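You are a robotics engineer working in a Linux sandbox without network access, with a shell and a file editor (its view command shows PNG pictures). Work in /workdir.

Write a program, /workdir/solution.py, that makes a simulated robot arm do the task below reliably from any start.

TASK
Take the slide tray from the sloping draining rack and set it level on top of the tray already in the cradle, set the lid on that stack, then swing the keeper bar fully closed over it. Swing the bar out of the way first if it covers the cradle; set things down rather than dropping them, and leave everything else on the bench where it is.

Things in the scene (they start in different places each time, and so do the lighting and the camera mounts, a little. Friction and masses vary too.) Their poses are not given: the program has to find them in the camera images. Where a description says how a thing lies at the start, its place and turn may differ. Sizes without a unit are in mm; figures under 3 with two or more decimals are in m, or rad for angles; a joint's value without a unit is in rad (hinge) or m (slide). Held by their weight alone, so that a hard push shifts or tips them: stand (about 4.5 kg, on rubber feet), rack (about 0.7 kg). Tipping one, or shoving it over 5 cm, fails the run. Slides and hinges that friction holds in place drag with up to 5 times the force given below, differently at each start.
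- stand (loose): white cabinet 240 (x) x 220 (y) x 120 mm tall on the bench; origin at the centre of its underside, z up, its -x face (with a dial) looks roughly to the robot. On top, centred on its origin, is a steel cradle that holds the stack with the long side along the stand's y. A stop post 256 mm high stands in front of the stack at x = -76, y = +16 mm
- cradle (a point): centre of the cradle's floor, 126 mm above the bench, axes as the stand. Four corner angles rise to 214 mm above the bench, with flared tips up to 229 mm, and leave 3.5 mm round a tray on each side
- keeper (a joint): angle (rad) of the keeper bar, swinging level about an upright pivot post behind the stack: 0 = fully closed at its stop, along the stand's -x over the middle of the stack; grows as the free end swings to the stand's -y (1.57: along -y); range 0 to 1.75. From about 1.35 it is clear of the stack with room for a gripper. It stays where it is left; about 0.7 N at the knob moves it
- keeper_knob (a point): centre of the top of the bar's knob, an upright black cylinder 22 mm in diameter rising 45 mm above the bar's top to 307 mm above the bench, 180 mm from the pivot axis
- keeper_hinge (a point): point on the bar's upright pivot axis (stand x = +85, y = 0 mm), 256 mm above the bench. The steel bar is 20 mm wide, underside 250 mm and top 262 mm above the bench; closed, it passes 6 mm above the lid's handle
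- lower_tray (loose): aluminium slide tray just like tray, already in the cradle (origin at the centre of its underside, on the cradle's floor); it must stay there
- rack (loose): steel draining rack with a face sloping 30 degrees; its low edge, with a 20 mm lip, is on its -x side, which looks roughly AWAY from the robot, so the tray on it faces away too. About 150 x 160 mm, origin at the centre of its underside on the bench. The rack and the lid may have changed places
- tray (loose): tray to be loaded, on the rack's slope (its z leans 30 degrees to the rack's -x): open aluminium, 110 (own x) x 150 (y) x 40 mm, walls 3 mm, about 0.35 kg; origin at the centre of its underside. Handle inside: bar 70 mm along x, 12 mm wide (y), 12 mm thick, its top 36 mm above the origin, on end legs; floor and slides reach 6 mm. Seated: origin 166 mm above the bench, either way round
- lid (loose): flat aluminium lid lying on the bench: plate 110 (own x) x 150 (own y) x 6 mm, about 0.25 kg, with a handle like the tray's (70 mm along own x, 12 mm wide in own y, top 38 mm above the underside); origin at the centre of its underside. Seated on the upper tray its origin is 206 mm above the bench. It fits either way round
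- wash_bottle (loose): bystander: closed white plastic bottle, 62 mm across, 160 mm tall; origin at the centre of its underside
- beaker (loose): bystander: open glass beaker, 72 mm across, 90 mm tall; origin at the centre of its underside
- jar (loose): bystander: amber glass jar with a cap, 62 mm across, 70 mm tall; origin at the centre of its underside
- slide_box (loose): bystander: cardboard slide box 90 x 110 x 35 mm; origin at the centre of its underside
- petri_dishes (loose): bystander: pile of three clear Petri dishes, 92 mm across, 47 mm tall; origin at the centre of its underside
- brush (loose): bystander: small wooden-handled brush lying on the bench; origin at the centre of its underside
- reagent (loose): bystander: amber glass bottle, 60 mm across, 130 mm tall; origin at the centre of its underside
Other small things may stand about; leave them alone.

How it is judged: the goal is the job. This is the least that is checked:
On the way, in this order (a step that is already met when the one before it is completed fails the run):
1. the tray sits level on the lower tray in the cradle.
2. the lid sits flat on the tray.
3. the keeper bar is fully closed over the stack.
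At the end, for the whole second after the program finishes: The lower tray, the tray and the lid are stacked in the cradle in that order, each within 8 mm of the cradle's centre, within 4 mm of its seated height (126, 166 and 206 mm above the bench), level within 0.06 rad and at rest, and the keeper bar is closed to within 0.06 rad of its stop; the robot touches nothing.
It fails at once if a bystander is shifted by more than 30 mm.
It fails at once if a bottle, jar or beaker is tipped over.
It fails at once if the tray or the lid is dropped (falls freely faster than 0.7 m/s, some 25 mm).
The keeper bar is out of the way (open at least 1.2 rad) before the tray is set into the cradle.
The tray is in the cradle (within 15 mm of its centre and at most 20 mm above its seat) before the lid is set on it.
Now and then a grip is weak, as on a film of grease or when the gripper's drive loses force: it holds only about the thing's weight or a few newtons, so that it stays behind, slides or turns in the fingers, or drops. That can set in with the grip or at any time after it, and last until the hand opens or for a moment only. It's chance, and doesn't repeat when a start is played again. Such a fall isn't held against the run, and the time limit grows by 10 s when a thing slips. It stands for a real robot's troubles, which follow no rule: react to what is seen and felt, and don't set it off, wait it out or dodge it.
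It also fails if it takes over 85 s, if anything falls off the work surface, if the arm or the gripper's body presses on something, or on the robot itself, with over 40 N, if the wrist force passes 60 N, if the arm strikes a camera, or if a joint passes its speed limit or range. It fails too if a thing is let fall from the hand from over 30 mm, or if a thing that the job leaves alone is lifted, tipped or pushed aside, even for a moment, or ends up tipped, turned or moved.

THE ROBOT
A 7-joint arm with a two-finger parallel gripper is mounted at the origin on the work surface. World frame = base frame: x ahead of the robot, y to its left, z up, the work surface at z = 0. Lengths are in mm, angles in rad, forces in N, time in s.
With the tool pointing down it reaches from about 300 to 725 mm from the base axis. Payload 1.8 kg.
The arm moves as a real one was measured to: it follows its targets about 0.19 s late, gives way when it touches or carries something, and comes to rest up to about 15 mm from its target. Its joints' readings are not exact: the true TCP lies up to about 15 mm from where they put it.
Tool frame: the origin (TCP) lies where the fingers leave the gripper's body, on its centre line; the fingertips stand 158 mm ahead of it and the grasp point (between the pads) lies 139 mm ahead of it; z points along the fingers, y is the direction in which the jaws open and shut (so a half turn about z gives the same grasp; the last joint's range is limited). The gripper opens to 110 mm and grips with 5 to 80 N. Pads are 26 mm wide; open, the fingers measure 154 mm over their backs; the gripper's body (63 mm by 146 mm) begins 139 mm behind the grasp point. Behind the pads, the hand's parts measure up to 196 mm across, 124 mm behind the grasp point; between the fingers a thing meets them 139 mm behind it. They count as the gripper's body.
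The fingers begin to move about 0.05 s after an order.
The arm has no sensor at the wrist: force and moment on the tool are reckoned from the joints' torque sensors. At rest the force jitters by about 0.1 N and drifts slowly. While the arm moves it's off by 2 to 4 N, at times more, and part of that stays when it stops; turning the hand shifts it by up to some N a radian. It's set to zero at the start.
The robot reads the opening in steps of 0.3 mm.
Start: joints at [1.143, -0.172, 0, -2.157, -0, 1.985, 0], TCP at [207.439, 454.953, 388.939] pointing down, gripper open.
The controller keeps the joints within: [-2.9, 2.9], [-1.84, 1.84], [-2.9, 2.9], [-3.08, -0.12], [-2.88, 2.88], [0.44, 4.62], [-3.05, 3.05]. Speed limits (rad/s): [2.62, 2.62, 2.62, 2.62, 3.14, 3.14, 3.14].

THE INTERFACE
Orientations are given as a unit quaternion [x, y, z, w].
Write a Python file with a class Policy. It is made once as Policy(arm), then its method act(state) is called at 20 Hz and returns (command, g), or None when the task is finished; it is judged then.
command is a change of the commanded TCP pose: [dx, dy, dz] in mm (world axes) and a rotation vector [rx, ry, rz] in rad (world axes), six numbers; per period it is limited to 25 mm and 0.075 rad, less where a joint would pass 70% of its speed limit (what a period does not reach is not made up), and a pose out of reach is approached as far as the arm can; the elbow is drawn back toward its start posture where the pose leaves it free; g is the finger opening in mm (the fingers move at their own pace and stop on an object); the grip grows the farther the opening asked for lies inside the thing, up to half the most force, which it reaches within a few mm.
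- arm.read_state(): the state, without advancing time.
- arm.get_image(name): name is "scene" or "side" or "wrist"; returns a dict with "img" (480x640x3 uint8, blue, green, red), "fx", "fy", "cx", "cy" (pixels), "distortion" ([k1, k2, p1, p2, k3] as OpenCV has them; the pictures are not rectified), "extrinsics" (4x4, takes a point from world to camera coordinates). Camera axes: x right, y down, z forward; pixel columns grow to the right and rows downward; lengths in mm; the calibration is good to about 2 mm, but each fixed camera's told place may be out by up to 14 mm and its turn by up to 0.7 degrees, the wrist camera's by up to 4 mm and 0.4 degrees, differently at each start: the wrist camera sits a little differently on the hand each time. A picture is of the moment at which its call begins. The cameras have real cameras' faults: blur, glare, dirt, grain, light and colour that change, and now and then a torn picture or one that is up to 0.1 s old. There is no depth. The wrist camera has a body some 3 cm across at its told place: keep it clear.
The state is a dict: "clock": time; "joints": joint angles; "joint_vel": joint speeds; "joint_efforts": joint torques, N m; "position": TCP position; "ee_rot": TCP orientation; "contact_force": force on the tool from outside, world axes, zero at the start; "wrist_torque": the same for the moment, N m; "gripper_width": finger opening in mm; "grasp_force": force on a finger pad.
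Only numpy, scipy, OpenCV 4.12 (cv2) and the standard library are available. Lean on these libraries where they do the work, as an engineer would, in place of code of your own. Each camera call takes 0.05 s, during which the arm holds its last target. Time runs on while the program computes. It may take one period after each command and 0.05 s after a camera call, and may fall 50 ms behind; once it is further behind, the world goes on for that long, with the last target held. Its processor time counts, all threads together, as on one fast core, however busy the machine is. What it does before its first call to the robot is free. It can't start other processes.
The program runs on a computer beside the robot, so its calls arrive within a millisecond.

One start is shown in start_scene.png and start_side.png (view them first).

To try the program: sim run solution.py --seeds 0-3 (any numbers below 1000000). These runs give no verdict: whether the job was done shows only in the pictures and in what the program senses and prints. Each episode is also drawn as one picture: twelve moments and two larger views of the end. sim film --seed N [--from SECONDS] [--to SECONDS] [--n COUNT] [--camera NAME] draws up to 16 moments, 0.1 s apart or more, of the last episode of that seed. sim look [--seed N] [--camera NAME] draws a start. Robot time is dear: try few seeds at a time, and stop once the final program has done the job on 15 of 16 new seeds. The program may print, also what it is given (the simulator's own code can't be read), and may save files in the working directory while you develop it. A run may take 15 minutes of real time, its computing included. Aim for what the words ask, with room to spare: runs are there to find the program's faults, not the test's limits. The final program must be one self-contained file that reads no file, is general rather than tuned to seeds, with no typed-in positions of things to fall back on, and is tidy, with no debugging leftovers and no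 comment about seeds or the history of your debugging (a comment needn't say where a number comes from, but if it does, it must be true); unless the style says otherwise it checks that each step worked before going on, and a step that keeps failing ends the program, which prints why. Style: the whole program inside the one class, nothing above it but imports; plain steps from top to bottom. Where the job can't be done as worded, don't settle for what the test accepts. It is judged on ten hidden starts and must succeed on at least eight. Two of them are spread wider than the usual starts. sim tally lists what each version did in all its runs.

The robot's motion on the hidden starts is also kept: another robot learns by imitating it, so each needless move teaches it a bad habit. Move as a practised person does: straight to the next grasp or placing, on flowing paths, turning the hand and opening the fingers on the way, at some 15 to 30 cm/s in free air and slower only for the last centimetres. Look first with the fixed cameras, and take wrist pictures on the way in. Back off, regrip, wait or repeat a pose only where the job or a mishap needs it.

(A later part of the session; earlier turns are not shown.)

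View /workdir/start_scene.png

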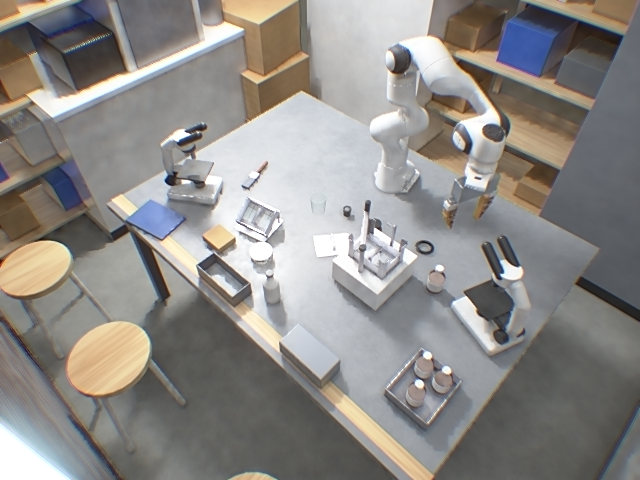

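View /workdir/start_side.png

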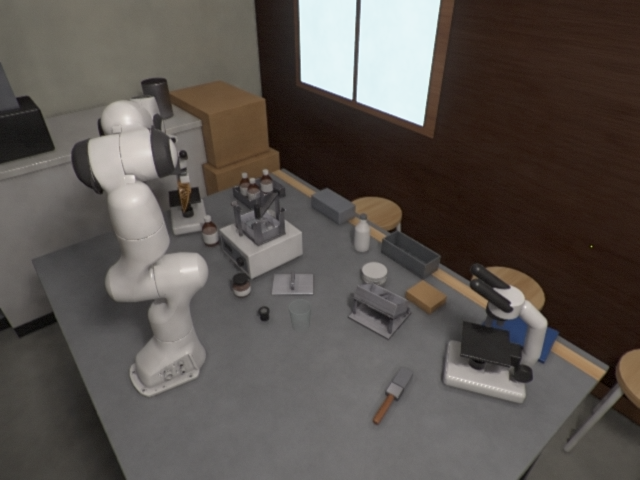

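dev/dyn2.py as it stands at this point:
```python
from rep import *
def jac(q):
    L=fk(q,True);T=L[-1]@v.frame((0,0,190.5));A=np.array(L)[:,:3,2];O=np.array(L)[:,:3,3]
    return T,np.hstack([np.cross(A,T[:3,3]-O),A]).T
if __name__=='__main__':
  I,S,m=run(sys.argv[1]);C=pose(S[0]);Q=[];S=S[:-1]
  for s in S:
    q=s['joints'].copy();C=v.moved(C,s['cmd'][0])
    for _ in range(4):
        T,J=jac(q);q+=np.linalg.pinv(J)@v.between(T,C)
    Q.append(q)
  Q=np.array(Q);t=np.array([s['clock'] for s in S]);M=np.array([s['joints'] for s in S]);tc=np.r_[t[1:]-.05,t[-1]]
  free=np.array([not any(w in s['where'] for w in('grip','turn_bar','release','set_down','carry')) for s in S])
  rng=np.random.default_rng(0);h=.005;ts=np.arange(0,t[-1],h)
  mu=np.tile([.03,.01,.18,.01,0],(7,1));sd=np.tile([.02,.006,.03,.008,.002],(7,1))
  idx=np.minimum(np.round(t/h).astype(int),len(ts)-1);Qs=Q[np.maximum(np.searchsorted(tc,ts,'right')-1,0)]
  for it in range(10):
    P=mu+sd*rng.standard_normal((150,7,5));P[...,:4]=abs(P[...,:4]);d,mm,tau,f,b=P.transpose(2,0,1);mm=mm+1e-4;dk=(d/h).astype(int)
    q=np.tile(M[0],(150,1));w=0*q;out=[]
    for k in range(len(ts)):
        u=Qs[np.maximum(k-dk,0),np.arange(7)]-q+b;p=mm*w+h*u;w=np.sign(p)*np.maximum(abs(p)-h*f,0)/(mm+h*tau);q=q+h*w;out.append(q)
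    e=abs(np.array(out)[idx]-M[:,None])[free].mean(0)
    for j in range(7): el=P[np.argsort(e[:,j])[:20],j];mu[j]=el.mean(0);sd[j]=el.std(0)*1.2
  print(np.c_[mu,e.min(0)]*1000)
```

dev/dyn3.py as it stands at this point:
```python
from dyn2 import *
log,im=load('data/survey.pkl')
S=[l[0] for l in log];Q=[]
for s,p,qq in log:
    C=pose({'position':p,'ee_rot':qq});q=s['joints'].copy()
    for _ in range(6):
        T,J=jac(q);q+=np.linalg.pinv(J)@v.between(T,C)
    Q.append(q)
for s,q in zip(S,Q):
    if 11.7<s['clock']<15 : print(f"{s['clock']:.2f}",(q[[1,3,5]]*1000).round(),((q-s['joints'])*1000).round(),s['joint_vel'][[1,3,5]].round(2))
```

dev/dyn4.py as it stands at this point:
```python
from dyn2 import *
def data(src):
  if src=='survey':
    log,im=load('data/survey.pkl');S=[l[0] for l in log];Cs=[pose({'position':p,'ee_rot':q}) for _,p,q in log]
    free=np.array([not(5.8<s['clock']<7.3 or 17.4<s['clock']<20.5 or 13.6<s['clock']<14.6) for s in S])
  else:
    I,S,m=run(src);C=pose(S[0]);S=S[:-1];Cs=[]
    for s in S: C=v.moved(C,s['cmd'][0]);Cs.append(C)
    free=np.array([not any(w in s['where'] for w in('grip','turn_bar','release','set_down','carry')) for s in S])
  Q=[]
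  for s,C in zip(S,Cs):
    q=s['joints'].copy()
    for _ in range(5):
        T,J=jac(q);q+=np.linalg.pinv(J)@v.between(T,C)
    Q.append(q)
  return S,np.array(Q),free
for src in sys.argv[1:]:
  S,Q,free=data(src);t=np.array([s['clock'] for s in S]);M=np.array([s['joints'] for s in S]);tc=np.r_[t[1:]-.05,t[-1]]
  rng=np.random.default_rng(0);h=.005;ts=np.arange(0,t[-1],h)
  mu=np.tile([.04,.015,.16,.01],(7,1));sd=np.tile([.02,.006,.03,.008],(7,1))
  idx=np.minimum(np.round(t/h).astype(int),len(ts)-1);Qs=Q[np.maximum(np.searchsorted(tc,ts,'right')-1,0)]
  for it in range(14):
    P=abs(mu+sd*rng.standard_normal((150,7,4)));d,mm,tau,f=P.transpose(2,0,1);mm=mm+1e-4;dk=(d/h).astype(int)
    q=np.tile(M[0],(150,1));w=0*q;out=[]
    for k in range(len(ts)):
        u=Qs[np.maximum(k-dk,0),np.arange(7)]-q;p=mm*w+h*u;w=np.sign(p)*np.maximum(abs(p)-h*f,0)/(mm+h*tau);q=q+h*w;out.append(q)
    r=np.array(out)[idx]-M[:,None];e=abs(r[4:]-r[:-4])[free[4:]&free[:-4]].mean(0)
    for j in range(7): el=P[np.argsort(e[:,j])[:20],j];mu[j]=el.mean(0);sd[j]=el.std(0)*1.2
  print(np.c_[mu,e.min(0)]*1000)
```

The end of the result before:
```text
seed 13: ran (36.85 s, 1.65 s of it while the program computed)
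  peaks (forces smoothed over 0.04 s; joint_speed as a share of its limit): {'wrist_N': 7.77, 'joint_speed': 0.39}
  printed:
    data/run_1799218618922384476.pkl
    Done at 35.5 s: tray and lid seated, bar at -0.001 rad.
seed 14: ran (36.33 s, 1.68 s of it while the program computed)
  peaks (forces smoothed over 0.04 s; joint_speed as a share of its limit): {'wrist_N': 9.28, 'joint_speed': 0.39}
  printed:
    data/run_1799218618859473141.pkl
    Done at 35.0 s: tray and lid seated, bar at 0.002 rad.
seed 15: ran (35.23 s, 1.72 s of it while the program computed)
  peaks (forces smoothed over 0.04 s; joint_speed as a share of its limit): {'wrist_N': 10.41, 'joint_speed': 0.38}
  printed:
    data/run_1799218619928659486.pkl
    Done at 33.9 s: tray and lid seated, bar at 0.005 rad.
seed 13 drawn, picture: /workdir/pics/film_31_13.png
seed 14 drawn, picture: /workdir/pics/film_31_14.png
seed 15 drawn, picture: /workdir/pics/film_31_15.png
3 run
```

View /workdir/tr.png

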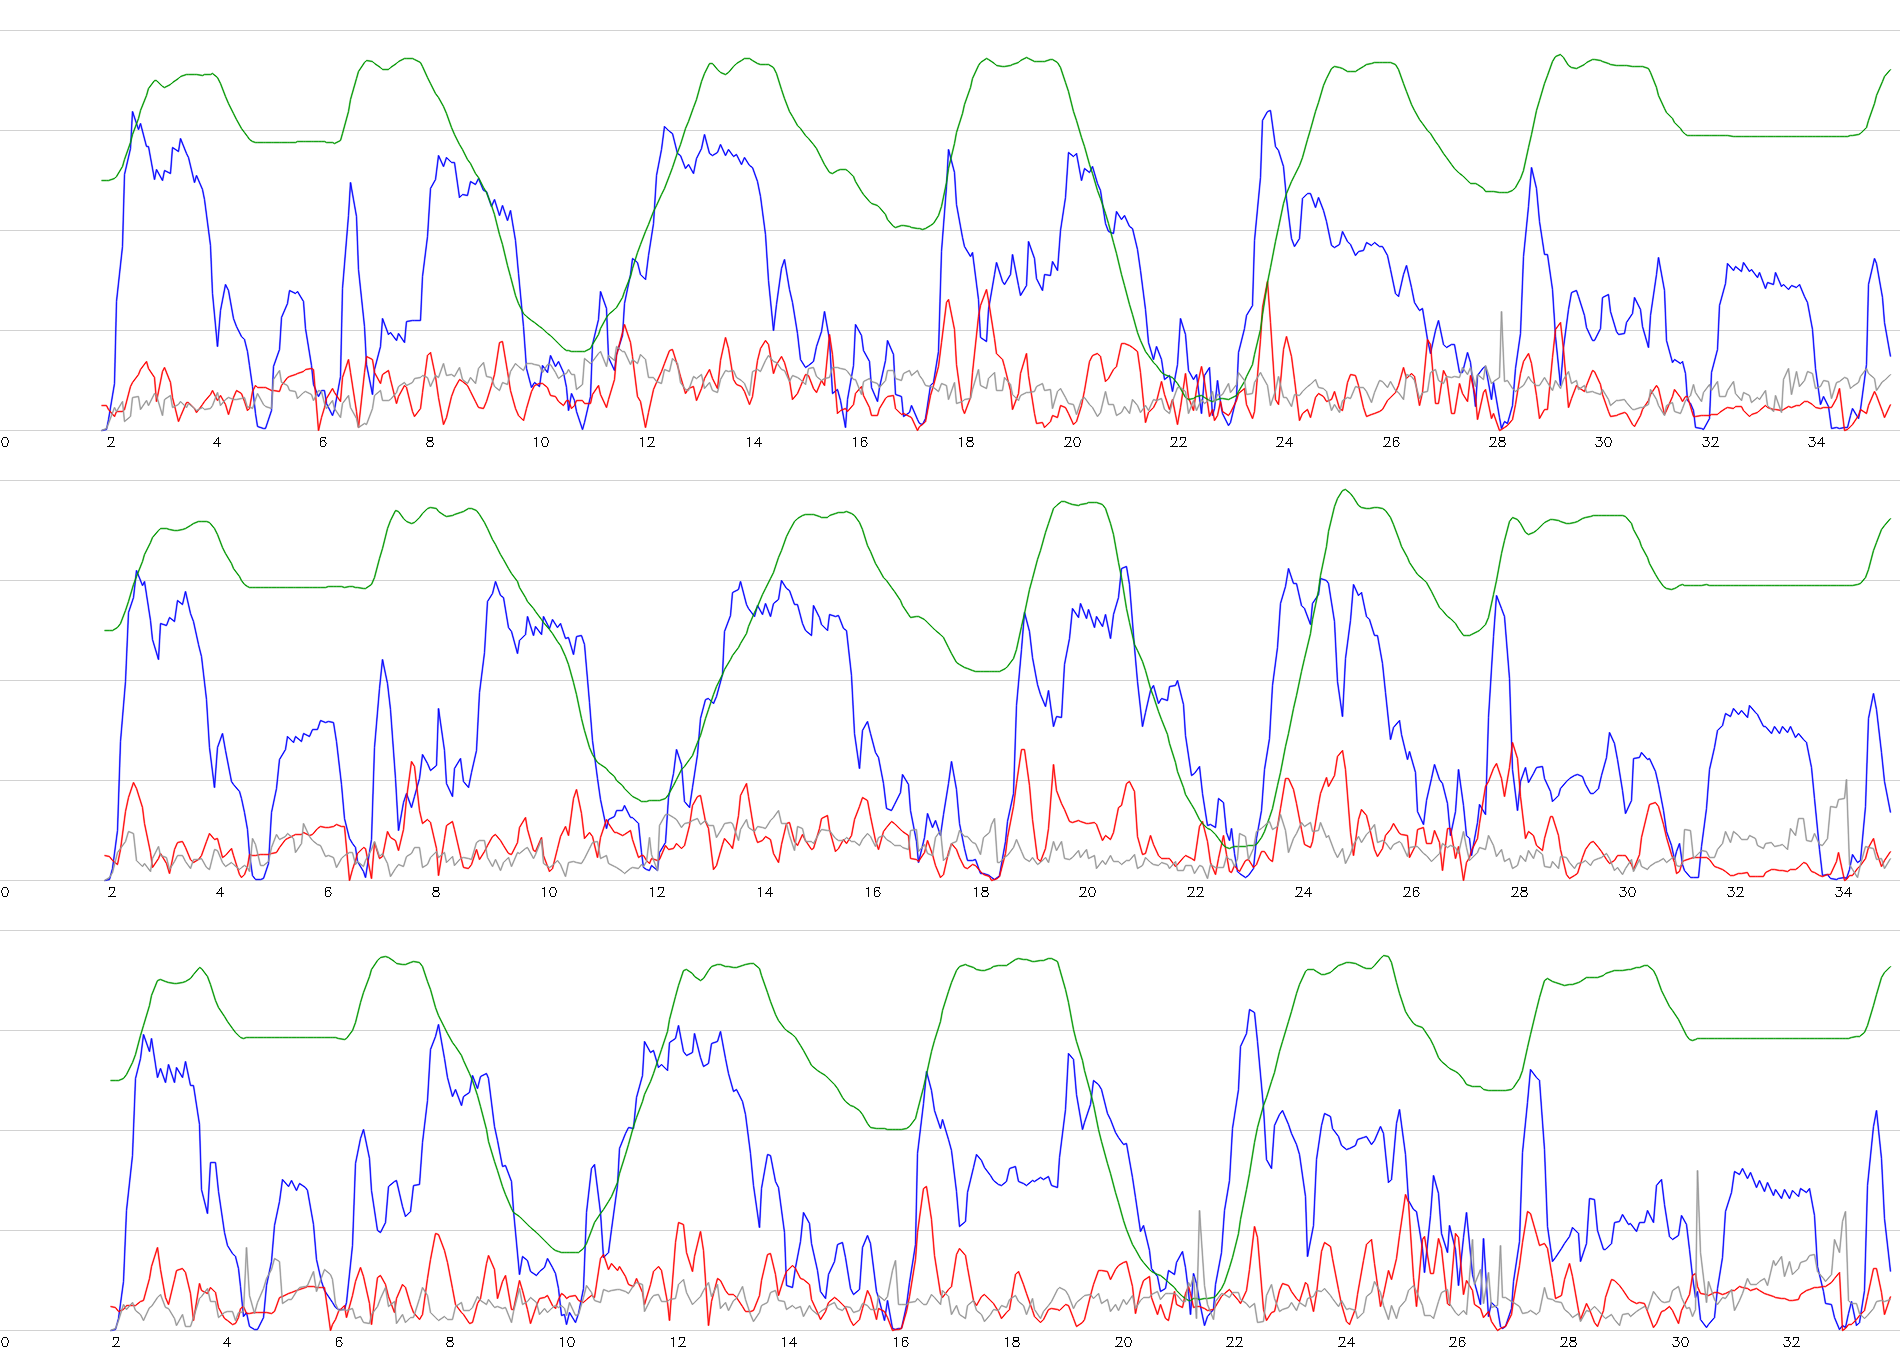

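```bash
cd /workdir; export OMP_NUM_THREADS=1; sed -i "s/'release','set_down','carry')) for s in S\])\$/'release','set_down')) for s in S])/" dev/dyn4.py; python3 dev/dyn4.py 13 14 15; python3 - <<'E'
import sys;sys.path.insert(0,'dev')
from dyn2 import *
I,S,m=run(15);C=pose(S[0])
for s in S[:-1]:
    C=v.moved(C,s['cmd'][0])
    if 24.7<s['clock']<26.7:
        def ik(C):
            q=s['joints'].copy()
            for _ in range(4): T,J=jac(q);q+=np.linalg.pinv(J)@v.between(T,C)
            return q
        qa=ik(s['aim']@v.frame((0,0,-139)))
        print(f"{s['clock']:.2f}",s['aim'][:3,3].round(),v.between(s['aim'],s['hand'])[:3].round(),((ik(C)-qa)*1e3).round(),s['joint_vel'].round(2))
E
```

```text
[[ 23.184  18.343 190.618   4.683   5.538]
 [ 92.764  19.589 209.388  11.351   7.534]
 [ 27.72    6.089 174.708   5.673   4.103]
 [ 72.315  12.453 239.521  11.31    9.207]
 [ 97.827   2.237 155.331  16.626   2.062]
 [ 67.337   9.316 147.558  23.93    5.122]
 [ 57.888   9.164 164.319  23.978   3.403]]
[[ 42.574  18.281 142.215   6.424   5.73 ]
 [ 82.077  20.336 238.27    6.661   9.198]
 [ 61.823   7.084 124.422  10.263   3.833]
 [ 73.028  12.453 262.998   6.744  10.269]
 [ 93.151   4.565 146.487  20.193   2.132]
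 [ 67.385   9.378 147.226  27.343   6.845]
 [ 67.208   8.391 155.794  22.929   3.171]]
[[ 61.12   12.329 121.558   1.535   5.48 ]
 [ 82.432  21.38  208.829  12.043   8.5  ]
 [ 61.833   8.447 136.299   7.254   4.613]
 [ 72.912  13.455 222.802   9.095   7.178]
 [ 92.286   4.163 136.654  19.668   2.469]
 [ 72.262  10.464 143.47   22.805   5.8  ]
 [ 52.574   9.251 170.363  21.287   3.618]]
24.73 [486. 295. 363.] [ 16. -20.   8.] [ -5.   1.   4.   1. -16.  -1.  20.] [ 0.12 -0.05  0.29  0.12 -0.18 -0.09  0.94]
24.82 [485. 297. 357.] [ 11. -14.  17.] [ -5.   7.   7. -26. -20.  19.  34.] [ 0.14 -0.    0.26  0.14 -0.14 -0.24  0.78]
24.88 [483. 300. 345.] [ 4. -6. 29.] [ -7.  11.   5. -28. -22.  25.  32.] [ 0.13 -0.01  0.18  0.03 -0.09 -0.1   0.61]
24.98 [482. 302. 339.] [ 1. -6. 28.] [ -7.  11.   4. -26. -22.  27.  29.] [ 0.09  0.08  0.07 -0.23 -0.1  -0.    0.47]
25.02 [479. 306. 327.] [ -1. -12.  20.] [ -5.  -9.   7. -26. -26.  39.  36.] [ 0.06  0.12  0.03 -0.29 -0.1   0.09  0.39]
25.12 [478. 309. 321.] [  0. -15.  15.] [  2. -10.  14. -26. -25.  41.  40.] [ 0.04  0.18  0.   -0.31 -0.13  0.3   0.3 ]
25.18 [476. 312. 312.] [  4. -17.   7.] [  6. -14.  19. -18. -24.  33.  47.] [ 0.04  0.17 -0.   -0.26 -0.13  0.32  0.3 ]
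25.27 [475. 313. 309.] [  5. -15.   4.] [  3. -17.  14.  -2. -17.  -3.  44.] [ 0.12  0.09  0.05 -0.19 -0.16  0.34  0.35]
25.32 [476. 313. 301.] [ 1. -5.  5.] [  2. -16.   4. -20. -10.  25.   5.] [ 0.14  0.05  0.08 -0.14 -0.12  0.23  0.36]
25.43 [477. 313. 297.] [-3. -1.  8.] [ -3.  -3.  -0. -20. -22.  28.  -1.] [ 0.17 -0.    0.06 -0.04 -0.06  0.01  0.35]
25.48 [477. 313. 289.] [-9.  6. 14.] [-11.   6.  -5. -20. -24.  33.  19.] [ 0.15 -0.    0.01 -0.03 -0.03  0.01  0.14]
25.57 [478. 313. 285.] [-9.  6. 15.] [-12.   7.  -6. -18. -17.  31.  22.] [ 0.01  0.02 -0.04 -0.18 -0.09  0.18  0.  ]
25.62 [479. 313. 277.] [-7. -0. 13.] [ -4.  10.   2. -13. -17.  33.  19.] [ 0.    0.04 -0.1  -0.19 -0.08  0.19  0.01]
25.73 [479. 313. 273.] [-5. -4. 11.] [ -3.   1.   5.  -5. -25.  34.  27.] [-0.    0.12 -0.17 -0.19 -0.04  0.24  0.05]
25.77 [480. 312. 265.] [-1. -9.  7.] [  6.  -9.  14. -15. -22.  35.  33.] [-0.    0.14 -0.13 -0.15 -0.05  0.23 -0.  ]
25.88 [480. 312. 264.] [ 1. -8.  4.] [ 10. -13.  13. -10.   2.  30.  34.] [ 0.02  0.13 -0.01 -0.07 -0.11  0.27  0.09]
25.93 [480. 312. 258.] [ 2. -2.  5.] [  3. -16.   5. -17. -20.  27.  -0.] [ 0.07  0.09 -0.   -0.05 -0.08  0.22  0.09]
26.02 [480. 312. 255.] [-0.  2.  6.] [ -4. -17.  -3. -17. -23.  25.  -9.] [ 0.16  0.01  0.   -0.08  0.    0.13  0.16]
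26.07 [480. 313. 249.] [-5.  8.  9.] [-11.   4.  -6. -14. -16.  24.  22.] [ 0.14 -0.    0.   -0.07 -0.    0.08  0.03]
26.18 [480. 313. 247.] [-6.  7.  9.] [ -6.   4.  -3. -13.  -4.  26.  23.] [ 0.05  0.   -0.1  -0.12 -0.1   0.08  0.  ]
26.23 [480. 313. 244.] [-4. -1.  6.] [ -4.   7.   2.  16. -25.  30.  17.] [ 0.    0.   -0.12 -0.13 -0.05  0.09  0.01]
26.32 [480. 313. 243.] [-3. -4.  3.] [  1.  -5.   8.  24. -29.  33.  26.] [ 0.    0.08 -0.14 -0.13 -0.    0.14  0.04]
26.38 [480. 313. 240.] [ 2. -3.  3.] [  0.  -8.   7.  -4. -26.   1.  29.] [ 0.01  0.08 -0.06  0.01 -0.07  0.22  0.  ]
26.48 [480. 313. 239.] [ 2. -1.  5.] [  0.   4.   6.  -9.  -8. -20.  28.] [ 0.09 -0.    0.    0.   -0.08  0.13  0.06]
26.52 [480. 313. 237.] [2. 2. 7.] [  2.   4.  -0.  -9.   3.  16. -11.] [ 0.09 -0.01 -0.01  0.   -0.13 -0.03  0.12]
26.62 [480. 313. 235.] [-1.  0.  5.] [ -1.  -2.   0.  10. -21.  24. -12.] [ 0.07  0.04 -0.05 -0.1   0.03 -0.09  0.09]
26.68 [480. 314. 233.] [-2. -0.  7.] [ -2.   6.   1.  -9. -20.  25.   8.] [ 0.07  0.   -0.06 -0.01 -0.02  0.01 -0.  ]
```

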